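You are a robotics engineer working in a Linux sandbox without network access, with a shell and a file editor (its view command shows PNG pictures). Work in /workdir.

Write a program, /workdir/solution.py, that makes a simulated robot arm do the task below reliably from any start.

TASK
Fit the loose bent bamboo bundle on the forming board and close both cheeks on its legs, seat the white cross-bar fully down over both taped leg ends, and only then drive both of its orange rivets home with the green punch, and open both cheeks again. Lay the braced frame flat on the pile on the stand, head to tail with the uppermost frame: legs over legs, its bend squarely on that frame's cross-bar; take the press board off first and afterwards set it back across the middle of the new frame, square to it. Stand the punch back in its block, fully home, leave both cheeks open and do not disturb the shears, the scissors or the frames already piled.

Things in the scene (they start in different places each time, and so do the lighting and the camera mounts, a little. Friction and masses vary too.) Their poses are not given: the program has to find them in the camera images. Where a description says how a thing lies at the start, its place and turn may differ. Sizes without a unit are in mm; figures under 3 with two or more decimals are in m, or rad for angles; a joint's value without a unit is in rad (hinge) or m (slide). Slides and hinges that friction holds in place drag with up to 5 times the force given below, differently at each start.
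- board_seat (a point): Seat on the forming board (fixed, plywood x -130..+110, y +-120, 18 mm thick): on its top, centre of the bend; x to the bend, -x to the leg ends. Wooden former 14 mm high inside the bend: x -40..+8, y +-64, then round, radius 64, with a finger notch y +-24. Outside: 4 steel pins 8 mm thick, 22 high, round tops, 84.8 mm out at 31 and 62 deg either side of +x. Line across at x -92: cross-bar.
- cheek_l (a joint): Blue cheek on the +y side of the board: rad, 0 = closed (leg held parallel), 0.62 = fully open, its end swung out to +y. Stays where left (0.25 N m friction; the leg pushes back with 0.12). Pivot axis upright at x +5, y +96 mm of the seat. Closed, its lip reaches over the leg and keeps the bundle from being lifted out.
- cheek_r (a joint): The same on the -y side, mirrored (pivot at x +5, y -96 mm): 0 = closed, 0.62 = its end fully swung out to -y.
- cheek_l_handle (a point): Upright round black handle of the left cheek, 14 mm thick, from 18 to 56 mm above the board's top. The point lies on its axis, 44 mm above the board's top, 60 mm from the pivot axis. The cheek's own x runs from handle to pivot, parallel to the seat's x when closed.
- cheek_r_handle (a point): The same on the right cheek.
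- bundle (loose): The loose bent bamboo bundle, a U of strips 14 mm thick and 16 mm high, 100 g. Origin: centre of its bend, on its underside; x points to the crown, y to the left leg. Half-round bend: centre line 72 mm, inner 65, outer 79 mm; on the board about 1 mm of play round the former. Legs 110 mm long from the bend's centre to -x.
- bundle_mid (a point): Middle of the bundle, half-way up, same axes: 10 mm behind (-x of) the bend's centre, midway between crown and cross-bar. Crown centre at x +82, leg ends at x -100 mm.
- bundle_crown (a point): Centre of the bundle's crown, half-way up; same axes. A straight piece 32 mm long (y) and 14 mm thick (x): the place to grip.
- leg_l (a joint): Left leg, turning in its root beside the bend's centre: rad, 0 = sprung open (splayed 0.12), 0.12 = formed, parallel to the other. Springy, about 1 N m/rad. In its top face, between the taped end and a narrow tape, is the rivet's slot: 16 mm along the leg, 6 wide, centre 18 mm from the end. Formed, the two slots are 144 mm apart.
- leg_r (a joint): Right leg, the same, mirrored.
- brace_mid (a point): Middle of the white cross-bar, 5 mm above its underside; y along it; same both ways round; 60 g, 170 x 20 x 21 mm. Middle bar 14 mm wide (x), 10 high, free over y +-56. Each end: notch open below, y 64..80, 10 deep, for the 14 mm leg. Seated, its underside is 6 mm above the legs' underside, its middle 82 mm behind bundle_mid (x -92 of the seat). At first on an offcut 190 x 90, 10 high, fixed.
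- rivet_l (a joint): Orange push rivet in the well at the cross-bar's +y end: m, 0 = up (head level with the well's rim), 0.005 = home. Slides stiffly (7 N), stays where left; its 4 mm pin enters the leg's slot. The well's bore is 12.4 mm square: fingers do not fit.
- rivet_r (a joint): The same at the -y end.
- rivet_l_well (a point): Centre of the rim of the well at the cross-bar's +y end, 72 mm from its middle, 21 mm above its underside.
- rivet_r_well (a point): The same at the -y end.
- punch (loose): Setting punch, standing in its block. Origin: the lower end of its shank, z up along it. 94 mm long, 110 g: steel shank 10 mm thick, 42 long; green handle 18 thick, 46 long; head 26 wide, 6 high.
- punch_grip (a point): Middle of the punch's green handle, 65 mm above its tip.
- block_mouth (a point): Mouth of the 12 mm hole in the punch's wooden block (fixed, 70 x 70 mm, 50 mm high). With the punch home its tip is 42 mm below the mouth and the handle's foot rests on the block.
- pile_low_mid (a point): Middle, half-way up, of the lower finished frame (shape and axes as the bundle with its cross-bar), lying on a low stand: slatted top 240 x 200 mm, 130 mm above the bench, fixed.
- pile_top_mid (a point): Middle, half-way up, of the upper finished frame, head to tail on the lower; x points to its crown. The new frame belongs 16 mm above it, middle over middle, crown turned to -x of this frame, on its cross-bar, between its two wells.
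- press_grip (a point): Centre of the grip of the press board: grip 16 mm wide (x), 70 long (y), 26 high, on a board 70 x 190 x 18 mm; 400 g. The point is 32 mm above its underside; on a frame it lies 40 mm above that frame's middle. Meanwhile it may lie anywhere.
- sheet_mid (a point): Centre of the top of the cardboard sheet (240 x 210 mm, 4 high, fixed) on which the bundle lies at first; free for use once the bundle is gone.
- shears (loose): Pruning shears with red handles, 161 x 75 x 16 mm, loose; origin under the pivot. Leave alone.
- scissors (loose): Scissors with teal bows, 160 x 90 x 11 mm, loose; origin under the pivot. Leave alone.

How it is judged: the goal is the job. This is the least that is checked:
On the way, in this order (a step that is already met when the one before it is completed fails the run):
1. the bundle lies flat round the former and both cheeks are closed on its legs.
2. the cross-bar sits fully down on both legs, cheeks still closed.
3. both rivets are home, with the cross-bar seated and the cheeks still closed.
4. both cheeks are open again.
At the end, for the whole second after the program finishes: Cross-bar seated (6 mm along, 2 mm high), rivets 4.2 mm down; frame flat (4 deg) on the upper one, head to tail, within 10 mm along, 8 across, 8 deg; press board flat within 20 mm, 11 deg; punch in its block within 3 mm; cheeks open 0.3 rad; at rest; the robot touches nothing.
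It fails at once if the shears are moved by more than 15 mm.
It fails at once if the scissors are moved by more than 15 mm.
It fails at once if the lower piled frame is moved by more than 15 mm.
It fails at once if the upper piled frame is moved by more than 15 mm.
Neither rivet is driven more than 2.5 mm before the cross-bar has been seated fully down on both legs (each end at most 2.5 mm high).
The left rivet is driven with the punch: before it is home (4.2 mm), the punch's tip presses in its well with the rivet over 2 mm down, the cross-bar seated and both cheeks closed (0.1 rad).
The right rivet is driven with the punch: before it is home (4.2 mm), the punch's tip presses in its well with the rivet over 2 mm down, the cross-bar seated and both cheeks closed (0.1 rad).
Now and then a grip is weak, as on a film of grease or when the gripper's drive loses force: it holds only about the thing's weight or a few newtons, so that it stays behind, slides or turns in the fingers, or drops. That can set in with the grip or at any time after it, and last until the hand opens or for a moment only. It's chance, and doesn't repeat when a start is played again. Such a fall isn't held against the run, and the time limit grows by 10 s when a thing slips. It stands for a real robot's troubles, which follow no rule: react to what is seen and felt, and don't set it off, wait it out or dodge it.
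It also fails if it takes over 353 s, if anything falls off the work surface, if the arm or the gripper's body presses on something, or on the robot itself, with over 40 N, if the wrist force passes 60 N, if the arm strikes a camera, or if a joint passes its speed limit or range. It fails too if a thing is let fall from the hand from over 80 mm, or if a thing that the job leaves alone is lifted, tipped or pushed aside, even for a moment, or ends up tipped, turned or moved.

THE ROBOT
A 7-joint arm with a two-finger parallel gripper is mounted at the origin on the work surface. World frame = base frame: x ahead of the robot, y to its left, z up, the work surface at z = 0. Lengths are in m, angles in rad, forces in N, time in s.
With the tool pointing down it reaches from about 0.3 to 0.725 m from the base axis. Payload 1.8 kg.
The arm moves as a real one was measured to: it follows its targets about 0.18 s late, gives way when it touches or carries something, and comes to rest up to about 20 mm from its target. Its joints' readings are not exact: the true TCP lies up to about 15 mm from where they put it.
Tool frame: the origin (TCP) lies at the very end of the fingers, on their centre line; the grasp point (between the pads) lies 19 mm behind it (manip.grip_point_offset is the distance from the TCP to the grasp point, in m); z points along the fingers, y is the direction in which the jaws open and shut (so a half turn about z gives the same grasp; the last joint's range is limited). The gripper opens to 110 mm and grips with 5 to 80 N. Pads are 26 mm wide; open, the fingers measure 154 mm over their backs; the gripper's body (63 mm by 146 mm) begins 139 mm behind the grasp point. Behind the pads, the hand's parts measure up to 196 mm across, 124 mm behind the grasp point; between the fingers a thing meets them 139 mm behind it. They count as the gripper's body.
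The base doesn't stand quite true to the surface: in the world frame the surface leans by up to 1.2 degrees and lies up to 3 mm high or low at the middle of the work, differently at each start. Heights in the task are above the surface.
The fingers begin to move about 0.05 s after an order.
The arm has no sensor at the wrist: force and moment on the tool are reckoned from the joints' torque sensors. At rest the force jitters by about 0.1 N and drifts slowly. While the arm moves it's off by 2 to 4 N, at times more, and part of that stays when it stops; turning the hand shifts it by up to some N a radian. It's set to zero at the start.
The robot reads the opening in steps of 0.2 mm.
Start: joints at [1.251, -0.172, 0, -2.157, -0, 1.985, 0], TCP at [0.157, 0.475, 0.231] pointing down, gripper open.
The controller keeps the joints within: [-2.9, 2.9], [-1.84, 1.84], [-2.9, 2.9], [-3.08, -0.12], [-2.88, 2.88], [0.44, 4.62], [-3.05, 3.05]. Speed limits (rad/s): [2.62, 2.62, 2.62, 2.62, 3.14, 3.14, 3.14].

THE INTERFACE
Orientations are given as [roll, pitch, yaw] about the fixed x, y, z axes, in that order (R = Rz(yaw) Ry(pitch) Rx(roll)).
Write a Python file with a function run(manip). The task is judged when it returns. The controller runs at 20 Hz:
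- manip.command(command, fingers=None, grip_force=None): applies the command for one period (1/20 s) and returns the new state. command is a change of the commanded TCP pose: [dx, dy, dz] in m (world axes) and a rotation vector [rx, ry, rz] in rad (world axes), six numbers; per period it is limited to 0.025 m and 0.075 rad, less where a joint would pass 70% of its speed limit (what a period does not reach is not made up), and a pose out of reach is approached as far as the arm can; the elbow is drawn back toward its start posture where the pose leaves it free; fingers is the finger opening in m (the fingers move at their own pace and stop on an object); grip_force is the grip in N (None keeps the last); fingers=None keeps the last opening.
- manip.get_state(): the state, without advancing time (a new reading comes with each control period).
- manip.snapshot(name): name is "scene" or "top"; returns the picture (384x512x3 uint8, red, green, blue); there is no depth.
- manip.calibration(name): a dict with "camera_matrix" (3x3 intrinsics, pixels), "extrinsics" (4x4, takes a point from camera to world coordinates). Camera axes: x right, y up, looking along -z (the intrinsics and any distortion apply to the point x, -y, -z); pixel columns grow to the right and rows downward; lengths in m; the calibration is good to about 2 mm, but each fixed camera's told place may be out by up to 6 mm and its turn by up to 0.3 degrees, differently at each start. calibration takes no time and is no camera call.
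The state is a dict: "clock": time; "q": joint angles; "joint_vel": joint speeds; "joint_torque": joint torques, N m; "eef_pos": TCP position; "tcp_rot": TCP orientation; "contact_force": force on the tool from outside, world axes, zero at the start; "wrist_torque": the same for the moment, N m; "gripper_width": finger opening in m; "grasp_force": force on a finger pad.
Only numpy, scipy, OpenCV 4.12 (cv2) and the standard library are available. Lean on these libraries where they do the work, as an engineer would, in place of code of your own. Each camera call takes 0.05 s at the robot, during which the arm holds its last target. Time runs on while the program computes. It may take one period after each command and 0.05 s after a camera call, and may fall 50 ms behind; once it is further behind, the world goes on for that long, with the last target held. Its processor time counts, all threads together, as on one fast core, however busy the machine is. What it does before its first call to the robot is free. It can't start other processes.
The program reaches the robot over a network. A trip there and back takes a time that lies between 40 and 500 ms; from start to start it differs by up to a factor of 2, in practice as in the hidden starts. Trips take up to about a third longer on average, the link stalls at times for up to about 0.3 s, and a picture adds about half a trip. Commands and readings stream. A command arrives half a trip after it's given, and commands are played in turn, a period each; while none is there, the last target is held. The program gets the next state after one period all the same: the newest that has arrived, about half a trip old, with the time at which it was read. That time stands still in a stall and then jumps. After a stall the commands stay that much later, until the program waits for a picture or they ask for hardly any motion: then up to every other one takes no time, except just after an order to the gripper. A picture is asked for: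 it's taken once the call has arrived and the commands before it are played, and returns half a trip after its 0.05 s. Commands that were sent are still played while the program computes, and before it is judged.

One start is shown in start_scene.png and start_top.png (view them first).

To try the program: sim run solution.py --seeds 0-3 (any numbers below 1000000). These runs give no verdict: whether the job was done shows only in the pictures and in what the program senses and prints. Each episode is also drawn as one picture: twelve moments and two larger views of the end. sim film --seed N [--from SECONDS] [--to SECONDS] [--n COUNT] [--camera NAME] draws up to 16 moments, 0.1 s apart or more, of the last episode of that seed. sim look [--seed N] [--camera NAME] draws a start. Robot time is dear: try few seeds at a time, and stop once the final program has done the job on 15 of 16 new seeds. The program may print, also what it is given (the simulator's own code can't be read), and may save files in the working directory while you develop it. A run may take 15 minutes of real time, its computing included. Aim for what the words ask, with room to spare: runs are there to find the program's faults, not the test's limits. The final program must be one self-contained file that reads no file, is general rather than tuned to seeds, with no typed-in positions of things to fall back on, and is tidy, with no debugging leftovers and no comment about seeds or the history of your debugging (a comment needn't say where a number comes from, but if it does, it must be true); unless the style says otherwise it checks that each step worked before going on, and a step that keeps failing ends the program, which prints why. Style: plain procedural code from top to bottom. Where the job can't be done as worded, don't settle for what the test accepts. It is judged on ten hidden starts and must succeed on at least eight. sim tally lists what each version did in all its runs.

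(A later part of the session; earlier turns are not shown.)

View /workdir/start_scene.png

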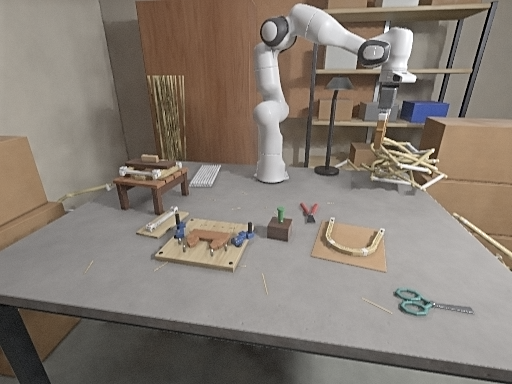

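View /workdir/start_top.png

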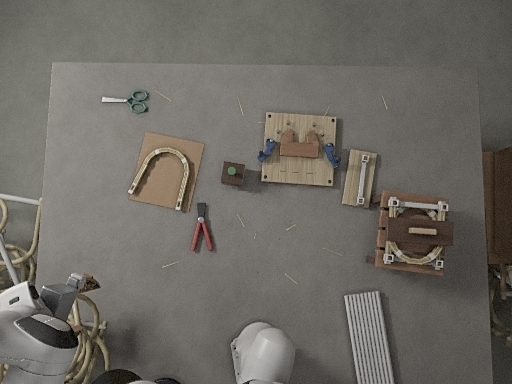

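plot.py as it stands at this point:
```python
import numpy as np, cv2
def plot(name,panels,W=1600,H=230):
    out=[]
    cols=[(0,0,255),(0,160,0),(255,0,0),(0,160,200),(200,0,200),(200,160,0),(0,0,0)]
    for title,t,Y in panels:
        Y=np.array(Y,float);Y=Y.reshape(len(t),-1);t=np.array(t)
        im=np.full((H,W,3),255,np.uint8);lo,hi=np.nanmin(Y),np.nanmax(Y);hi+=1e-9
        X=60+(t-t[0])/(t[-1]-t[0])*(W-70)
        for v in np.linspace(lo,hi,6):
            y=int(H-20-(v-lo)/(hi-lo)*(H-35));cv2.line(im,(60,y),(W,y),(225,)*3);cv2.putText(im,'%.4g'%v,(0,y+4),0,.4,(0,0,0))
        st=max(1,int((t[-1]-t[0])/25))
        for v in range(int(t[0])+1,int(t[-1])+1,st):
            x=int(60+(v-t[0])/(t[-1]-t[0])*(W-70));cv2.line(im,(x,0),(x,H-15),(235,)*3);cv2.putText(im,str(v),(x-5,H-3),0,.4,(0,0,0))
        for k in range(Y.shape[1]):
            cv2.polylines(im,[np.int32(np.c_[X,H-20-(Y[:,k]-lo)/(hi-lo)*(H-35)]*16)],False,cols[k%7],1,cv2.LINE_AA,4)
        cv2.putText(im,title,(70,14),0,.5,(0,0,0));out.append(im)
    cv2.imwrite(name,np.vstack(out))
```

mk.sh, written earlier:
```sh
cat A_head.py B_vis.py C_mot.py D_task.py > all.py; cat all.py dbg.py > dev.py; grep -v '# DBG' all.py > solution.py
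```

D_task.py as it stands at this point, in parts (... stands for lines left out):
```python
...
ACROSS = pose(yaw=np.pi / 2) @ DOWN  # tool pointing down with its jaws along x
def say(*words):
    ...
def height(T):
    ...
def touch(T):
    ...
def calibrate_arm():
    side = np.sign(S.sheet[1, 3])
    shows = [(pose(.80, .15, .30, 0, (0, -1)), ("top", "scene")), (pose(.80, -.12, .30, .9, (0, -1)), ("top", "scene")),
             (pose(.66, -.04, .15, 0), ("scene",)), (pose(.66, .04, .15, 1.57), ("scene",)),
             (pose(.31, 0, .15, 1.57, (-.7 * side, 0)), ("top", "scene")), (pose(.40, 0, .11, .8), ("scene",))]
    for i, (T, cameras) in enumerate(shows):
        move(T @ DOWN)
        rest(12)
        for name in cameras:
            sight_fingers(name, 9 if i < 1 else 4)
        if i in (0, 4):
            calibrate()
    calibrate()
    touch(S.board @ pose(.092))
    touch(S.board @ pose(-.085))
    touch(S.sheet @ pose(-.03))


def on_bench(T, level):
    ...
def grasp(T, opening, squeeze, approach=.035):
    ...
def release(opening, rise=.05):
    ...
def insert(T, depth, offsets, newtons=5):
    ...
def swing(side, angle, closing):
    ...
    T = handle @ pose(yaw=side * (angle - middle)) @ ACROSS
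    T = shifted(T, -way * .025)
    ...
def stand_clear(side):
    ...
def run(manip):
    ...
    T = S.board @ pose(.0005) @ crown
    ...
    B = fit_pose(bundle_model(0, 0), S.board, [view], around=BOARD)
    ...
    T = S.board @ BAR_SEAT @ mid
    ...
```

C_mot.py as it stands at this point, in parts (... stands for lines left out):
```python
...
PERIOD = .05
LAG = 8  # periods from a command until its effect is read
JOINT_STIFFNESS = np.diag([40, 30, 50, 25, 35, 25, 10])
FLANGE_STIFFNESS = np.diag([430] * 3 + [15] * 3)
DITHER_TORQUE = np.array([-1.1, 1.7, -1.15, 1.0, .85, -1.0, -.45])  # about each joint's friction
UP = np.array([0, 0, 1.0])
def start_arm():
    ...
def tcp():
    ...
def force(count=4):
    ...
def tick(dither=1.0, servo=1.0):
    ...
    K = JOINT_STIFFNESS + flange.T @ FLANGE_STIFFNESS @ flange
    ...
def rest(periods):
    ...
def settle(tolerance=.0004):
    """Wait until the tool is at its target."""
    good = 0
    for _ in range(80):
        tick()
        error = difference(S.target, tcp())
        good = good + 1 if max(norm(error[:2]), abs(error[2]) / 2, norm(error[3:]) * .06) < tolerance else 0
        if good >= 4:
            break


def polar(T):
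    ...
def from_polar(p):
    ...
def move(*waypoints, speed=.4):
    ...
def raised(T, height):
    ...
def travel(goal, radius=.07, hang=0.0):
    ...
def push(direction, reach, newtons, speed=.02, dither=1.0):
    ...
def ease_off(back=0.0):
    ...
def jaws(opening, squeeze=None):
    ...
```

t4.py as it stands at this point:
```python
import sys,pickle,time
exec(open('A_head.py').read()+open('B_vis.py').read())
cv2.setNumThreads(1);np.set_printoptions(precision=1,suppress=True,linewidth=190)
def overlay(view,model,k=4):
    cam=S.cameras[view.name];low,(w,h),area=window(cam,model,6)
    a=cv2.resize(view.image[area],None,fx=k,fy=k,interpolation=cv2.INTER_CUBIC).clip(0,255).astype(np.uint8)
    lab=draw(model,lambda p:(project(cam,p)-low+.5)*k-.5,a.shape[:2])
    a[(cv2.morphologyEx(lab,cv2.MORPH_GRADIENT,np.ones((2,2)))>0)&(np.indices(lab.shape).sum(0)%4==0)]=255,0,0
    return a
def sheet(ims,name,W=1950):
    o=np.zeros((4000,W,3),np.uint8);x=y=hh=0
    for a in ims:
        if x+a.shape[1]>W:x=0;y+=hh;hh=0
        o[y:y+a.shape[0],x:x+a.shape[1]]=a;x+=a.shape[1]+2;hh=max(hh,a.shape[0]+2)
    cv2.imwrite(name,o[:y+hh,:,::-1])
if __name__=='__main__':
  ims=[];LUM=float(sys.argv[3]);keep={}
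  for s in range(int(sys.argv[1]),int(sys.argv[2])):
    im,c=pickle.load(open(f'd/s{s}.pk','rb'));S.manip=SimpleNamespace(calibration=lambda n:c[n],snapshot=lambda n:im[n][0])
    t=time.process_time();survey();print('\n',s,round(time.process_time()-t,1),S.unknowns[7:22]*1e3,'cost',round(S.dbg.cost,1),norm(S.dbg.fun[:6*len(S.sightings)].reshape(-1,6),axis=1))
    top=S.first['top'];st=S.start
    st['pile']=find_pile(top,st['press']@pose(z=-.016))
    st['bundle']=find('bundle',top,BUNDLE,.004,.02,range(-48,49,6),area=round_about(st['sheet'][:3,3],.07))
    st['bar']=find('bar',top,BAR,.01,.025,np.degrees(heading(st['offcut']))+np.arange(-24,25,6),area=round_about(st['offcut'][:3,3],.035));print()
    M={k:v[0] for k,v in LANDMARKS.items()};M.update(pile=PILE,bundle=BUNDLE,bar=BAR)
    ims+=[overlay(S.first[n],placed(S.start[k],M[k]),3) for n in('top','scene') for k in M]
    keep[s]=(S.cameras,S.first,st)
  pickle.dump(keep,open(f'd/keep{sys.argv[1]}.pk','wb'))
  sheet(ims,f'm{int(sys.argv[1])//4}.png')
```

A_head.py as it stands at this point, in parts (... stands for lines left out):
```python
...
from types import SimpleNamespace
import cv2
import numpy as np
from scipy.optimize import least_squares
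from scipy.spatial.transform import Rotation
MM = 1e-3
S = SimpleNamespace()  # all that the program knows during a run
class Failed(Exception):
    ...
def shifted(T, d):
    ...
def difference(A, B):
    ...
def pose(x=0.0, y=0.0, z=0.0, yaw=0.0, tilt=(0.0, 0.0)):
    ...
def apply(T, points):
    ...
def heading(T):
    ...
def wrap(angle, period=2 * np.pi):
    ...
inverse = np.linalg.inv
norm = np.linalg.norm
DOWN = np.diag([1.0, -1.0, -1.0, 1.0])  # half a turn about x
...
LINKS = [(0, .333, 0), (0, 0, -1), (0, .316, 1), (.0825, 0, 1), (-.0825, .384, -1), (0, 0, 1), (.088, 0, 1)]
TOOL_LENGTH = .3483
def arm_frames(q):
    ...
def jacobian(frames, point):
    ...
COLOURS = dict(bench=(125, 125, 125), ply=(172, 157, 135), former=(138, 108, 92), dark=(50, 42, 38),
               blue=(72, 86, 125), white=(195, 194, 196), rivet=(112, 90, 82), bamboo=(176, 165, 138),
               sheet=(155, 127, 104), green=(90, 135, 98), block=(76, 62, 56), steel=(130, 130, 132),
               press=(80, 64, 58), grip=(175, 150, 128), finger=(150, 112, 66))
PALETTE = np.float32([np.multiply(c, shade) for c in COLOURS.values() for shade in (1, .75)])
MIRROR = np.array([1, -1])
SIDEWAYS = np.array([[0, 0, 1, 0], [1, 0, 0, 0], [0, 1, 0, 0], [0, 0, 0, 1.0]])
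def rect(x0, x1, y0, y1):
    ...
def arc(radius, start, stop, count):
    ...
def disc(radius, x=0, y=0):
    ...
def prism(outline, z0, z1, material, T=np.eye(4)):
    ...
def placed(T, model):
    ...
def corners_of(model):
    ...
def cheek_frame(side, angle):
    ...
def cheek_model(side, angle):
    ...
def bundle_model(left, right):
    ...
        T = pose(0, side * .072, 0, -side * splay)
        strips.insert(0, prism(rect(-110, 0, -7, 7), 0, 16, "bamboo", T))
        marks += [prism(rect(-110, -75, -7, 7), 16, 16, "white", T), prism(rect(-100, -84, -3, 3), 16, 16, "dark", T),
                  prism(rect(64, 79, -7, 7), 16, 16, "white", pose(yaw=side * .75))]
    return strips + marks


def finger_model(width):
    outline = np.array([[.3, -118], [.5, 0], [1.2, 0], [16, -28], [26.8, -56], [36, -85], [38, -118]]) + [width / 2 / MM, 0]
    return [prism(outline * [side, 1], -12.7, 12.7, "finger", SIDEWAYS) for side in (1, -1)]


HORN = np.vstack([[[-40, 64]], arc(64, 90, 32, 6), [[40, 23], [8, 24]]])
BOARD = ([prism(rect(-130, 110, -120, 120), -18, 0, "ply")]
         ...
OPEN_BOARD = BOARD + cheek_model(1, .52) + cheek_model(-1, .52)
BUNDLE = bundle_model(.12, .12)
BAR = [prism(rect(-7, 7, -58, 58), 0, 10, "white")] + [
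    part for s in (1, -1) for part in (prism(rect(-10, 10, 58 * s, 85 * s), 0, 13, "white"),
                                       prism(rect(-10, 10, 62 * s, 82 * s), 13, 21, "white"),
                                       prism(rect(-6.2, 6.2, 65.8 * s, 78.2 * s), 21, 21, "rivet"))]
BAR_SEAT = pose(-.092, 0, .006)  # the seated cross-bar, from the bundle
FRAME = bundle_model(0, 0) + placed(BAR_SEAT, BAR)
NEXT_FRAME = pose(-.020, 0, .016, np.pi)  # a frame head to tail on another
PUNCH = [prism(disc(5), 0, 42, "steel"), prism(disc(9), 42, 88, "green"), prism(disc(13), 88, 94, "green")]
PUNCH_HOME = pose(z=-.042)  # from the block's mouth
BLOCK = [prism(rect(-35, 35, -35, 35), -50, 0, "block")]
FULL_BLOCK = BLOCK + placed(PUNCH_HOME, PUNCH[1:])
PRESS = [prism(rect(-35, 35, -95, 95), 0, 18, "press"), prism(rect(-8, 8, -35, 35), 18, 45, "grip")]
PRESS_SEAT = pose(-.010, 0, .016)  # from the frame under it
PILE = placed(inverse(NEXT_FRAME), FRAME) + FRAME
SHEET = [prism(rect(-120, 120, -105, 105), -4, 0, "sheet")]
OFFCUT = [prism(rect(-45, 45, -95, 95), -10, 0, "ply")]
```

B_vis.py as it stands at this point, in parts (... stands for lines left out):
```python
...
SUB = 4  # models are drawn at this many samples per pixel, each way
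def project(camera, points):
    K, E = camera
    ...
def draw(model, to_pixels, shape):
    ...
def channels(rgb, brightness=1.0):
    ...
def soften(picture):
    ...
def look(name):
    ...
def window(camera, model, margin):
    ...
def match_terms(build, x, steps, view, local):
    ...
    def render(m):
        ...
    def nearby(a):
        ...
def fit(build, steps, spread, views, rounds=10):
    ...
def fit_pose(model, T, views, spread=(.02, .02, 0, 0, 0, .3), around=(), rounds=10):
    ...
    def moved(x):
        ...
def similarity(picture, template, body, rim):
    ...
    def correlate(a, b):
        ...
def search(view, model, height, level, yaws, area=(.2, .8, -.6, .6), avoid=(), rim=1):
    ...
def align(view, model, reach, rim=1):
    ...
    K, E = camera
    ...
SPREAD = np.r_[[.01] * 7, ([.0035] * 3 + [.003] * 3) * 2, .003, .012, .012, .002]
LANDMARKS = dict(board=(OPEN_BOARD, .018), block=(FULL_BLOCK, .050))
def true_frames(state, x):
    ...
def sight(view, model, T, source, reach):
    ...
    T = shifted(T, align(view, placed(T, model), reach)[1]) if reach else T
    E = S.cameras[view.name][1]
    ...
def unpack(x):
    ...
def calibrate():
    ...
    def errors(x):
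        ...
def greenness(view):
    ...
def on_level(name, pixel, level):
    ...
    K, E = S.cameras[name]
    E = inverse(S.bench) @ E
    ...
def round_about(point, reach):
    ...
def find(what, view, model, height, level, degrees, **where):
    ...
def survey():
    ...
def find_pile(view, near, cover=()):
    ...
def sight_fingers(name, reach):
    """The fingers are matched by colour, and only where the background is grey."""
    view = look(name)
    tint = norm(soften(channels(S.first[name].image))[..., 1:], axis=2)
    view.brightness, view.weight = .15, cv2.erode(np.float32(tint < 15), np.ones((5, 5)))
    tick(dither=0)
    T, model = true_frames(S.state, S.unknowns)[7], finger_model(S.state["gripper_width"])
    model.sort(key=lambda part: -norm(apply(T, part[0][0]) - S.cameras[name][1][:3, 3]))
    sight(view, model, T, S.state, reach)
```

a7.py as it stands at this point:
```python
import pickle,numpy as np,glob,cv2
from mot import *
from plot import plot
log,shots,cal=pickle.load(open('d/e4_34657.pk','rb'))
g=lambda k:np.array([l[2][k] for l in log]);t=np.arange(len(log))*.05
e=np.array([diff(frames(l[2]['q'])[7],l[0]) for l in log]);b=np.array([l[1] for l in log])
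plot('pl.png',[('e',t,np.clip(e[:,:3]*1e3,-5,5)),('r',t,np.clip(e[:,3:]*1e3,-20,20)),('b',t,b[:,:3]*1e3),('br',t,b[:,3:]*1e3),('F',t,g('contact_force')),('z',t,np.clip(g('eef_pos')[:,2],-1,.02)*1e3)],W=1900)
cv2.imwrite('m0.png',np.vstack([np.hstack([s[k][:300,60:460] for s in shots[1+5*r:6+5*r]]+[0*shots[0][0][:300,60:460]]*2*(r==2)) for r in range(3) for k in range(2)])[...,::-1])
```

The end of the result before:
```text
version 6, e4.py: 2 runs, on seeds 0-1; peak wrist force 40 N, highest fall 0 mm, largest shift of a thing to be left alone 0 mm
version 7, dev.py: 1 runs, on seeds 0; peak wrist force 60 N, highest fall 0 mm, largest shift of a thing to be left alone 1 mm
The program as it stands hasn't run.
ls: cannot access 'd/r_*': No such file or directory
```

```bash
cd /workdir; cat > t7.py <<'E'
exec(open('all.py').read())
np.set_printoptions(precision=2,suppress=True,linewidth=200)
import pickle
Q0=np.array([1.251,-.172,0,-2.157,0,1.985,0])
def path(Ts):
    q=Q0.copy();S.target=arm_frames(q)[7];rec=[]
    def tk(dither=0,servo=0):
        nonlocal q;q0=q.copy()
        for it in range(3):
            F=arm_frames(q);J=jacobian(F,F[7,:3,3]);Jp=np.linalg.pinv(J);q=q+Jp@difference(S.target,F[7])
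            if it==0:q=q+.04*(np.eye(7)-Jp@J)@(np.array([0,1,1,1,1,1,0])*(Q0-q))
        rec.append((q,abs(q-q0)/.05/[2.62,2.62,2.62,2.62,3.14,3.14,3.14],np.linalg.svd(J)[1][-1]))
    globals()['tick']=tk
    for T in Ts:
        rec.clear();move(T);n=len(rec);[tk() for i in range(20)]
        print(T[:3,3],n*.05,q,'speed',np.max([r[1] for r in rec]).round(2),'sv',min(r[2] for r in rec).round(3),'q6max',max(r[0][5] for r in rec).round(2),'wrist',arm_frames(q)[6,:3,3])
for side in (1,-1):
    path([T@DOWN for T in [pose(.72,.08,.30,1.57,(-.6,-.3)),pose(.72,-.08,.30,1.57,(.6,-.3)),pose(.66,-.04,.15,0),pose(.66,.04,.15,1.57),pose(.40,0,.11,.8),pose(.33,0,.15,1.57,(-.6*side,0)),pose(.4,side*.35,.1,1.57)]]);print()
E
python3 t7.py
```

```text
[0.72 0.08 0.3 ] 2.5500000000000003 [ 0.62  0.42 -0.29 -1.42 -0.57  1.85 -1.06] speed 0.26 sv 0.12 q6max 1.98 wrist [0.62 0.27 0.57]
[ 0.72 -0.08  0.3 ] 1.5 [-0.44  0.41  0.06 -1.41  0.67  1.81 -2.12] speed 0.52 sv 0.126 q6max 2.13 wrist [ 0.62 -0.27  0.57]
[ 0.66 -0.04  0.15] 2.15 [-0.03  0.38 -0.03 -1.66  0.01  2.04 -0.07] speed 0.46 sv 0.127 q6max 2.04 wrist [ 0.66 -0.04  0.5 ]
[0.66 0.04 0.15] 2.0 [-0.    0.38  0.07 -1.66 -0.03  2.03 -1.49] speed 0.34 sv 0.149 q6max 2.04 wrist [0.66 0.04 0.5 ]
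[0.4  0.   0.11] 1.2000000000000002 [-0.01 -0.33  0.01 -2.65  0.01  2.32 -0.8 ] speed 0.49 sv 0.15 q6max 2.32 wrist [0.4  0.   0.46]
[0.33 0.   0.15] 1.25 [ 0.23 -0.4   0.26 -2.67 -0.47  1.95 -0.87] speed 0.19 sv 0.187 q6max 2.32 wrist [0.33 0.2  0.44]
[0.4  0.35 0.1 ] 1.8 [ 0.57  0.06  0.15 -2.24 -0.01  2.3  -0.84] speed 0.16 sv 0.193 q6max 2.3 wrist [0.4  0.35 0.45]

[0.72 0.08 0.3 ] 2.5500000000000003 [ 0.62  0.42 -0.29 -1.42 -0.57  1.85 -1.06] speed 0.26 sv 0.12 q6max 1.98 wrist [0.62 0.27 0.57]
[ 0.72 -0.08  0.3 ] 1.5 [-0.44  0.41  0.06 -1.41  0.67  1.81 -2.12] speed 0.52 sv 0.126 q6max 2.13 wrist [ 0.62 -0.27  0.57]
[ 0.66 -0.04  0.15] 2.15 [-0.03  0.38 -0.03 -1.66  0.01  2.04 -0.07] speed 0.46 sv 0.127 q6max 2.04 wrist [ 0.66 -0.04  0.5 ]
[0.66 0.04 0.15] 2.0 [-0.    0.38  0.07 -1.66 -0.03  2.03 -1.49] speed 0.34 sv 0.149 q6max 2.04 wrist [0.66 0.04 0.5 ]
[0.4  0.   0.11] 1.2000000000000002 [-0.01 -0.33  0.01 -2.65  0.01  2.32 -0.8 ] speed 0.49 sv 0.15 q6max 2.32 wrist [0.4  0.   0.46]
[0.33 0.   0.15] 1.25 [-0.1  -0.42 -0.39 -2.67  0.42  1.97 -2.23] speed 0.53 sv 0.169 q6max 2.32 wrist [ 0.33 -0.2   0.44]
[ 0.4  -0.35  0.1 ] 1.8 [-0.53  0.06 -0.19 -2.24  0.02  2.3  -2.3 ] speed 0.17 sv 0.182 q6max 2.3 wrist [ 0.4  -0.35  0.45]
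```

```bash
cd /workdir; python3 - <<'E'
s=open('D_task.py').read()
a=s.index("    shows =");b=s.index("    for i, (T, cameras)")
s=s[:a]+'''    shows = [(pose(.72, .08, .30, 1.57, (-.6, -.3)), ("top",)), (pose(.72, -.08, .30, 1.57, (.6, -.3)), ("top",)),
             (pose(.66, -.04, .15, 0), ("scene",)), (pose(.66, .04, .15, 1.57), ("scene",)), (pose(.40, 0, .11, .5), ("scene",)),
             (pose(.32, 0, .14, 1.57, (-.6 * side, 0)), ("top", "scene"))]
'''+s[b:]
s=s.replace("9 if i < 1 else 4","9 if i < 3 else 4").replace("if i in (0, 4):","if i == 2:")
open('D_task.py','w').write(s)
s=open('C_mot.py').read()
s=s.replace("""        if good >= 4:
            break
""","""        if good >= 4:
            break
    print('   settle %.1f'%(_*.05),np.round(error*1e3,1))  # DBG
    assert norm(error[:3])<.01  # DBG
""")
open('C_mot.py','w').write(s)
E
cat > dbg.py <<'E'

import pickle as _pk, traceback as _tb
_run=run
def run(manip):
    np.set_printoptions(precision=2,suppress=True,linewidth=200)
    tag=int(manip.calibration('top')['extrinsics'][0,3]*1e5);print('log',tag);f=open('d/r_%d.pk'%tag,'wb',buffering=0)
    def state():f.write(_pk.dumps(('S',{k:v for k,v in vars(S).items() if k not in('manip','dbg','past','first')})))
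    class M:
        def calibration(s,n):return manip.calibration(n)
        def get_state(s):return manip.get_state()
        def snapshot(s,n):
            a=manip.snapshot(n);state();f.write(_pk.dumps(('im',n,a)));return a
        def command(s,*a,**k):
            st=manip.command(*a,**k);f.write(_pk.dumps(('c',S.target,S.bias,st,S.frames[7])));return st
    try:_run(M())
    except Exception:print(_tb.format_exc())
    state()
E
cat > lg.py <<'E'
exec(open('all.py').read())
import pickle,sys
from plot import plot
np.set_printoptions(precision=2,suppress=True,linewidth=200)
exec('def overlay'+open('t4.py').read().split('def overlay')[1].split('if __name__')[0])
def load(tag):
    f=open(f'd/r_{tag}.pk','rb');log=[];ims=[];st=None
    while 1:
        try:r=pickle.load(f)
        except Exception:break
        if r[0]=='S':st=r[1]
        elif r[0]=='c':log.append(r[1:])
        else:ims.append(SimpleNamespace(name=r[1],raw=r[2],n=len(log),t=log[-1][2]['clock'] if log else 0,S=st))
    vars(S).update(st)
    for v in ims:v.image=np.float32(v.raw*S.balance[v.name]);v.brightness=1;v.weight=None
    S.first={v.name:v for v in ims[:2]}
    return log,ims
def curves(log,a,b):
    L=[l for l in log if a<=l[2]['clock']<=b];t=np.array([l[2]['clock'] for l in L])
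    e=np.array([difference(l[3],l[0]) for l in L])*1e3;P=np.array([(inverse(S.board)@l[3])[:3,3] for l in L])*1e3
    plot('pl.png',[('err',t,e[:,:3].clip(-8,8)),('rot',t,e[:,3:].clip(-25,25)),('xy',t,P[:,:2]-np.median(P[:,:2],0)),('z',t,P[:,2]),('F',t,[l[2]['contact_force'] for l in L]),('w',t,[[l[2]['gripper_width']*1e3,l[2]['grasp_force']] for l in L])],W=1900,H=220)
E
sh mk.sh; time sim run dev.py --seeds 0
```

```text
seed 0: ran (76.5 s, 2.08 s of it while the program computed)
  peaks (forces smoothed over 0.04 s; joint_speed as a share of its limit): {'wrist_N': 9.5, 'joint_speed': 0.56}
  printed:
    log 34657
    punch 0.78 forming board 0.9 pile 0.74 sheet 0.89 offcut 0.78    settle 2.1 [-0.1 -1.  -3.3 14.2 10.2  7.2]
       push 1.5 s sensed 4.4 bent 5.1 lateral [-0.4 -2.2  4.4]
     24.6 s: touch 1.7
       settle 2.0 [-1.1 -0.2  0.6 11.2  1.9  0.1]
       push 1.2 s sensed 4.2 bent 2.3 lateral [-0.1  0.6  4.2]
     30.9 s: touch 1.7
       settle 0.9 [-0.8  0.9  0.9 18.2  2.8 -2. ]
       push 1.0 s sensed 4.3 bent 3.7 lateral [-0.4  1.7  4.3]
     36.8 s: touch 7.6
     37.6 s: cal [  8.2   7.6  -7.2   0.9  12.9 -19.8   8.    1.8  -1.1  -5.8   0.7  -0.3  -1.6  -6.5  -4.3  -2.2   2.1  -1.7   3.    3.8  21.9   6.7   0.7] [ 1.6  0.9  4.   2.7  2.6 28.6  1.9  1.6  2.5  3.5  1.6] [ 1.6 -0.5  0.8]
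    bundle 0.82 cross-bar 0.58    settle 0.8 [ 1.6  0.6 -1.3 16.   4.3  3.1]
       settle 4.0 [ 0.3 -0.3 -0.1 14.3  0.3 -0.2]
     45.9 s: grasp 0.010561 [ -0.3   0.1   0.3 -14.5  -0.2   0. ]
       settle 4.0 [-0.2  0.9  0.6 18.6 -0.9 -4.4]
       push 2.2 s sensed 5.3 bent 4.6 lateral [-2.   2.3  5.4]
     55.4 s: insert (0, 0) [ -0.2  -1.    6.6 -22.8   1.   -1.4]
       settle 4.0 [-2.2  0.3 -3.3 29.2  5.   9.6]
       push 0.9 s sensed 5.0 bent 5.7 lateral [ 0.3 -1.4  5. ]
     61.6 s: insert (1.5, 0) [  4.   -0.8  27.9 -28.2  -5.5  -3.1]
       settle 4.0 [ 1.3  1.6  0.6 37.7 -3.6 -0.8]
       push 1.2 s sensed 5.3 bent 4.7 lateral [-1.5  0.3  5.3]
     68.1 s: insert (1, 1.5) [ -0.5  -0.   19.1 -41.7   2.5  -0. ]
       settle 4.0 [-2.6  0.4 -3.4 46.3  5.5  5.5]
       push 0.8 s sensed 5.3 bent 5.6 lateral [-1.1 -0.3  5.3]
     74.1 s: insert (1, -1.5) [  3.6  -2.7  27.5 -46.7  -4.9  -0.7]
    Traceback (most recent call last):
      File "/workdir/dev.py", line 827, in run
        try:_run(M())
            ~~~~^^^^^
      File "/workdir/dev.py", line 768, in run
        ease_off()
        ~~~~~~~~^^
      File "/workdir/dev.py", line 633, in ease_off
        excess = (start[:3, 3] - tcp()[:3, 3]) @ S.axis + back
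                 ~~~~~~~~~~~~~~~~~~~~~~~~~~~~~~^~~~~~~~
    ValueError: matmul: Input operand 1 does not have enough dimensions (has 0, gufunc core with signature (n?,k),(k,m?)->(n?,m?) requires 1)
seed 0 drawn, picture: /workdir/pics/film_25_0.png
1 run

real	2m38.774s
user	0m0.047s
sys	0m0.004s
```

```bash
cd /workdir; cat > a10.py <<'E'
exec(open('lg.py').read())
log,ims=load(34657);t=[l[2]['clock'] for l in log]
b=np.array([l[1] for l in log])*1e3;e=np.array([difference(l[3],l[0]) for l in log])*1e3
plot('pl.png',[('b',t,b[:,:3]),('br',t,b[:,3:]),('e',t,e[:,:3].clip(-8,8)),('er',t,e[:,3:].clip(-40,40)),('q',t,[l[2]['q'] for l in log])],W=1900)
o=[]
for (name,src,mount,seen,W) in S.sightings:
    T=S.cameras[name][1]@inverse(seen)@inverse(mount)
    if isinstance(src,str):continue
    v=min([v for v in ims if v.name==name],key=lambda v:abs(v.t-src['clock']))
    o+=[overlay(v,placed(T,finger_model(.11)),5)]
sheet(o,'m0.png')
for l in log[500::150]:
    F=arm_frames(l[2]['q']);J,fl=(jacobian(F,F[7,:3,3]-b*F[7,:3,2]) for b in(0,.2413));K=JOINT_STIFFNESS+fl.T@FLANGE_STIFFNESS@fl
    A=K@np.linalg.pinv(J);sh=np.linalg.lstsq(A/DITHER_TORQUE[:,None],np.ones(7),rcond=None)[0];print(sh*1e3,A@sh,np.linalg.pinv(J)@sh*1e3)
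E
python3 a10.py
```

View /workdir/pl.png

View /workdir/m0.png

```text
[ 1.39 -1.37 -3.19 13.88 21.92  7.3 ] [-1.54  1.7  -0.65  1.    0.65 -1.   -0.38] [-12.83  25.02   5.64  36.56  17.41 -34.05 -27.55]
[ 1.8  -0.14 -3.56 -8.43 25.98  6.46] [-1.48  1.74 -0.73  1.    0.69 -1.01 -0.39] [-11.69  25.4    4.95  35.12  17.89 -33.21 -29.08]
[ 1.85  0.24 -3.07 -3.57 24.69  7.42] [-1.59  1.7  -0.55  1.    0.56 -1.   -0.35] [-13.52  25.22   7.01  38.52  14.69 -34.62 -24.64]
[ 1.08 -0.72 -1.94 13.33 14.46  9.37] [-1.62  1.62 -0.24  0.99  0.33 -0.97 -0.32] [-12.84  28.79   7.73  49.53   8.89 -35.61 -18.08]
[ 1.01 -0.73 -2.1  13.03 15.11  9.23] [-1.59  1.68 -0.28  1.    0.35 -1.   -0.32] [-11.54  29.41   7.48  50.29   9.36 -36.01 -19.07]
[ 0.95 -0.69 -2.1  13.54 15.49  8.77] [-1.59  1.68 -0.3   1.    0.36 -1.   -0.32] [-11.4   29.39   7.38  50.12   9.55 -36.17 -19.25]
[ 0.93 -0.75 -2.13 13.24 15.56  8.68] [-1.59  1.68 -0.3   1.    0.36 -1.01 -0.32] [-11.29  29.46   7.34  50.35   9.56 -36.21 -19.34]
```

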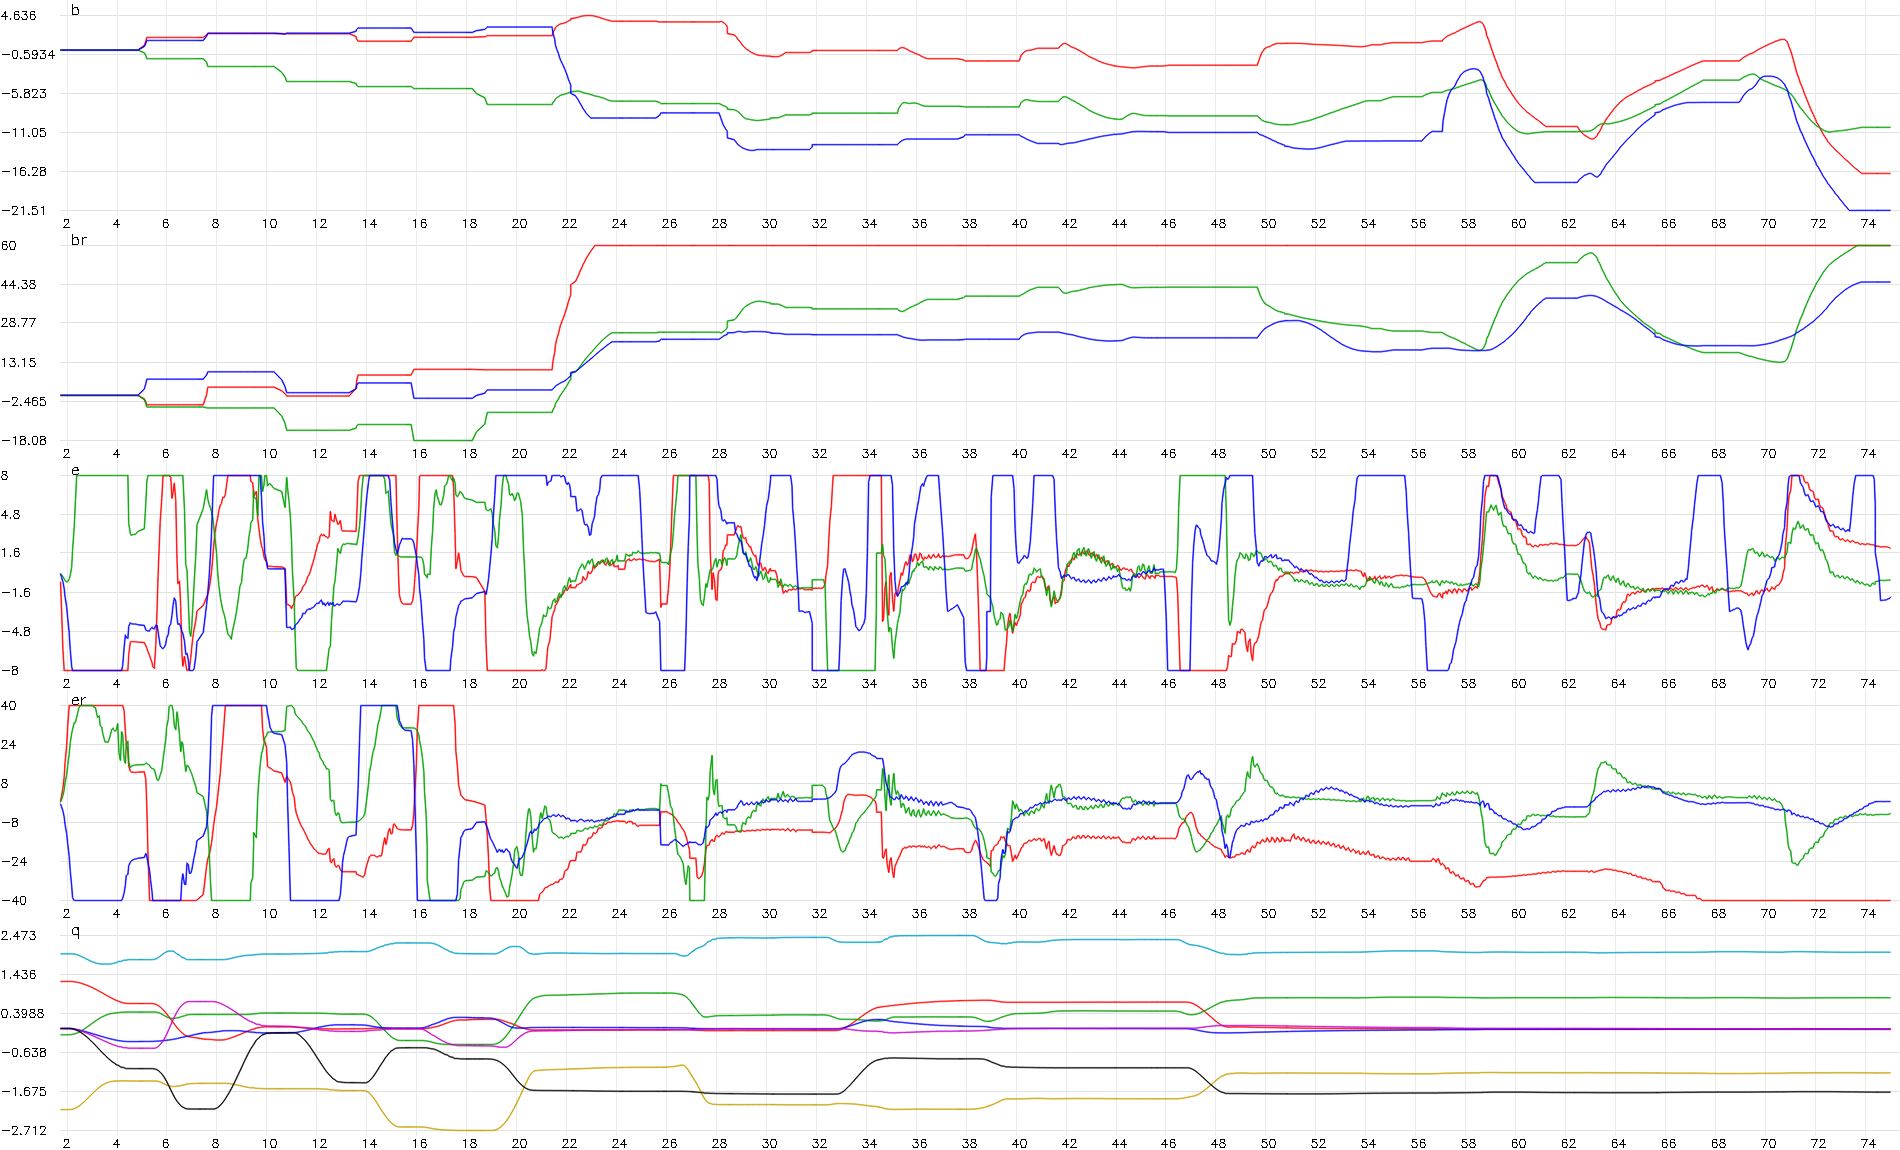

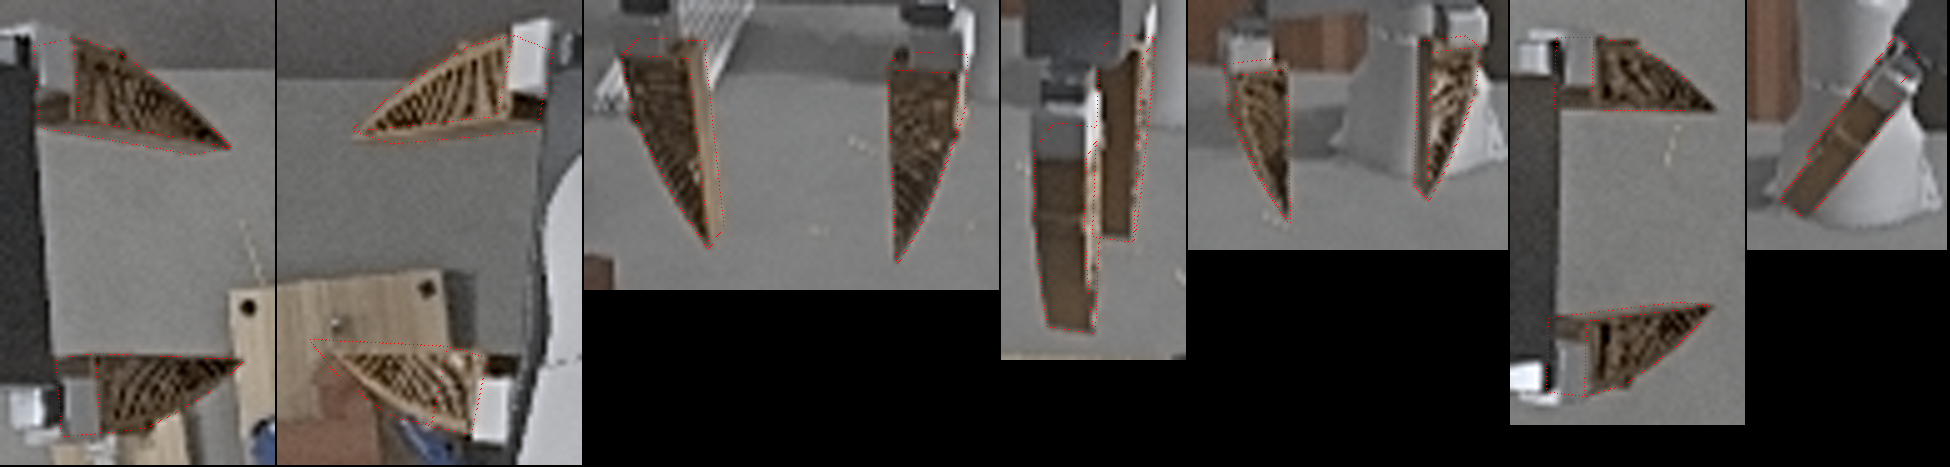

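```bash
cd /workdir; python3 - <<'E'
s=open('A_head.py').read()
a=s.index("def finger_model");b=s.index("HORN =")
s=s[:a]+'''def finger_model(width, eye):
    """Both fingers and their holders in the tool's frame, for a viewer at eye."""
    wedge = np.array([[.3, -120], [.5, 0], [1.2, 0], [16, -28], [26.8, -56], [36, -85], [38, -120]])
    model, near = [], np.copysign(1, eye[1])
    for side in (-near, near):
        outlines = [(shape + [width / 2 / MM, 0]) * [side, 1] for shape in (wedge, rect(12, 42, -142, -116))]
        model += [prism(outlines[0], -12.7, 12.7, "finger", SIDEWAYS), prism(outlines[1], -14.5, 14.5, "steel", SIDEWAYS)]
    return model


'''+s[b:]
open('A_head.py','w').write(s)
s=open('B_vis.py').read()
a=s.index("    T, model = true_frames(S.state");b=s.index("    sight(view, model, T, S.state")
s=s[:a]+'''    T = true_frames(S.state, S.unknowns)[7]
    model = finger_model(S.state["gripper_width"], apply(inverse(T), S.cameras[name][1][:3, 3]))
'''+s[b:]
open('B_vis.py','w').write(s)
E
sh mk.sh; cat > t8.py <<'E'
exec(open('lg.py').read())
cv2.setNumThreads(1)
log,ims=load(34657);T0=list(S.touches);fs=[(s[0],s[1]) for s in S.sightings if not isinstance(s[1],str)]
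data=[(n,min([v for v in ims if v.name==n],key=lambda v:abs(v.t-st['clock'])).raw,st) for n,st in fs]
l4,shots,cal=pickle.load(open('d/e4_34657.pk','rb'))
data+=[(n,shots[k][n=='top'],shots[k][2]) for n,k in [('scene',k) for k in (2,3,4,5,6,7,12,13)]+[('top',12)]]
cur={}
S.manip=SimpleNamespace(calibration=lambda n:cal[n],snapshot=lambda n:cur[n])
cur.update({v.name:v.raw for v in ims[:2]});survey();calibrate();print()
tick=lambda **k:0
base=list(S.sightings)
for it in range(3):
    S.sightings=list(base);S.touches=T0
    for n,im,st in data:
        cur[n]=im;S.state=st;sight_fingers(n,9 if it==0 else 0)
    calibrate();calibrate();print(S.unknowns[:23]*1e3,S.dbg.cost)
o=[]
for (name,src,mount,seen,W),r in zip(S.sightings,S.dbg.fun[:6*len(S.sightings)].reshape(-1,6)):
    print(name,src if isinstance(src,str) else src['eef_pos'],np.linalg.solve(W,r)*1e3,np.sqrt(np.diag(inverse(W.T@W)))*1e3)
print(S.dbg.fun[6*len(S.sightings):][:3])
J=S.dbg.jac;print('sd',np.sqrt(np.diag(inverse(J.T@J)))[:23]*1e3)
for (n,im,st) in data:
    cur[n]=im;T=true_frames(st,S.unknowns)[7];o.append(overlay(look(n),placed(T,finger_model(.11,apply(inverse(T),S.cameras[n][1][:3,3]))),5))
sheet(o,'m0.png')
E
python3 t8.py
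```

View /workdir/m0.png

```text
punch 0.78 forming board 0.9 pile 0.74 sheet 0.89 offcut 0.78 
[  3.01   7.48  -3.89  -1.88  10.55  -5.09   1.13  -0.54  -0.16 -10.87  -7.17  -0.27  -0.93  -2.19  -1.64  -3.63  -0.66  -0.71   1.21   4.48  21.45   6.75   0.62] 97.08976702532426
[  5.37  10.64  -6.02  -2.51  10.56  -5.18   3.83   0.31  -0.03 -11.54  -7.31  -0.49  -1.36  -2.8   -1.68  -3.29  -0.55  -0.91   1.4    3.29  21.6    6.67   0.33] 90.71562668693933
[  2.61  10.42  -3.42  -2.68  10.19  -4.97   3.55  -0.23  -0.16 -11.54  -6.32  -0.74  -0.76  -2.72  -2.25  -4.11  -0.12  -0.9    1.24   3.03  21.81   6.92   0.42] 93.82678665568827
top board [ 0.11 -0.31 -4.89  2.99 -4.98  2.64] [ 0.29  0.27 15.05 11.64 12.43  2.29]
top block [ -0.11   0.17  -2.38  -2.51 -16.18   2.48] [ 0.3   0.3  15.47 29.84 29.9   9.19]
scene board [  0.13  -0.9   -6.79   0.88   8.44 -12.61] [ 0.28  0.27 15.03 11.26 11.45  2.1 ]
scene block [ -0.9    0.47 -13.65   8.54  27.63 -24.06] [ 0.5   0.45 15.45 32.67 34.87 10.83]
top [0.71 0.09 0.3 ] [ 0.3   0.1  10.44  8.68 -8.38 -3.41] [ 0.32  0.28 15.13 15.99 16.63  3.53]
top [ 0.72 -0.07  0.3 ] [-0.47  0.03  8.01  4.   20.53  5.55] [ 0.34  0.29 15.14 16.05 16.62  3.37]
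scene [ 0.66 -0.03  0.15] [ -0.85  -0.13   4.22   2.68 -29.29   2.76] [ 0.28  0.36 15.11 17.36 16.47  4.  ]
scene [0.67 0.04 0.15] [ 0.26 -0.14 -2.55  6.87 -0.25  8.83] [ 0.28  0.4  15.29 15.95 15.57  4.05]
scene [ 0.4  -0.    0.12] [0.51 1.07 9.04 5.11 9.21 0.41] [ 0.32  0.5  15.39 21.9  18.05  5.86]
top [0.32 0.01 0.14] [  0.31   0.72   9.18   7.14 -14.63  -3.33] [ 0.35  0.3  15.17 16.45 17.02  4.  ]
scene [0.32 0.01 0.14] [ 2.49 -0.8   2.02 18.8  14.54 12.88] [ 0.57  0.62 17.05 16.66 16.63  6.85]
scene [ 0.45 -0.    0.15] [ -0.61   0.06   4.16  12.09 -17.89  -9.23] [ 0.34  0.59 15.51 24.73 19.37  6.08]
scene [ 0.45 -0.    0.15] [-0.43 -1.2   1.53 -0.54  0.11  6.78] [ 0.35  0.75 15.93 19.2  15.79  5.22]
scene [0.65 0.   0.15] [ 0.25  1.15  9.7   1.83 -0.1  10.97] [ 0.28  0.4  15.27 15.85 15.55  3.95]
scene [0.65 0.   0.15] [  0.16  -0.07   3.66   3.36 -30.94  -5.72] [ 0.28  0.37 15.09 17.73 16.51  4.01]
scene [0.72 0.   0.15] [ -0.06   0.05   5.24  10.06 -35.44   4.7 ] [ 0.28  0.36 15.08 19.84 16.85  3.77]
scene [ 0.72 -0.    0.15] [ 0.23  0.85  8.29 -4.65  6.66  8.18] [ 0.27  0.33 15.15 15.99 15.67  3.6 ]
scene [0.55 0.   0.2 ] [  0.02  -3.28   6.9    0.44 -16.82  19.61] [ 0.33  0.51 15.16 28.17 17.29  4.81]
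scene [0.45 0.   0.15] [ 0.33  0.34  4.49  6.37 -9.93 -5.27] [ 0.35  0.56 15.44 25.74 18.91  6.45]
top [0.55 0.   0.2 ] [-0.17 -3.06  5.71 -5.92 -1.53  1.81] [ 0.31  0.44 15.22 18.28 17.58  3.44]
[ 0.99 -0.87  0.62]
sd [4.44 4.12 3.8  2.69 0.8  1.83 2.8  1.92 2.27 2.95 1.72 2.35 1.81 2.21 2.04 1.78 1.65 2.21 1.98 1.54 1.48 3.06 0.38]
```

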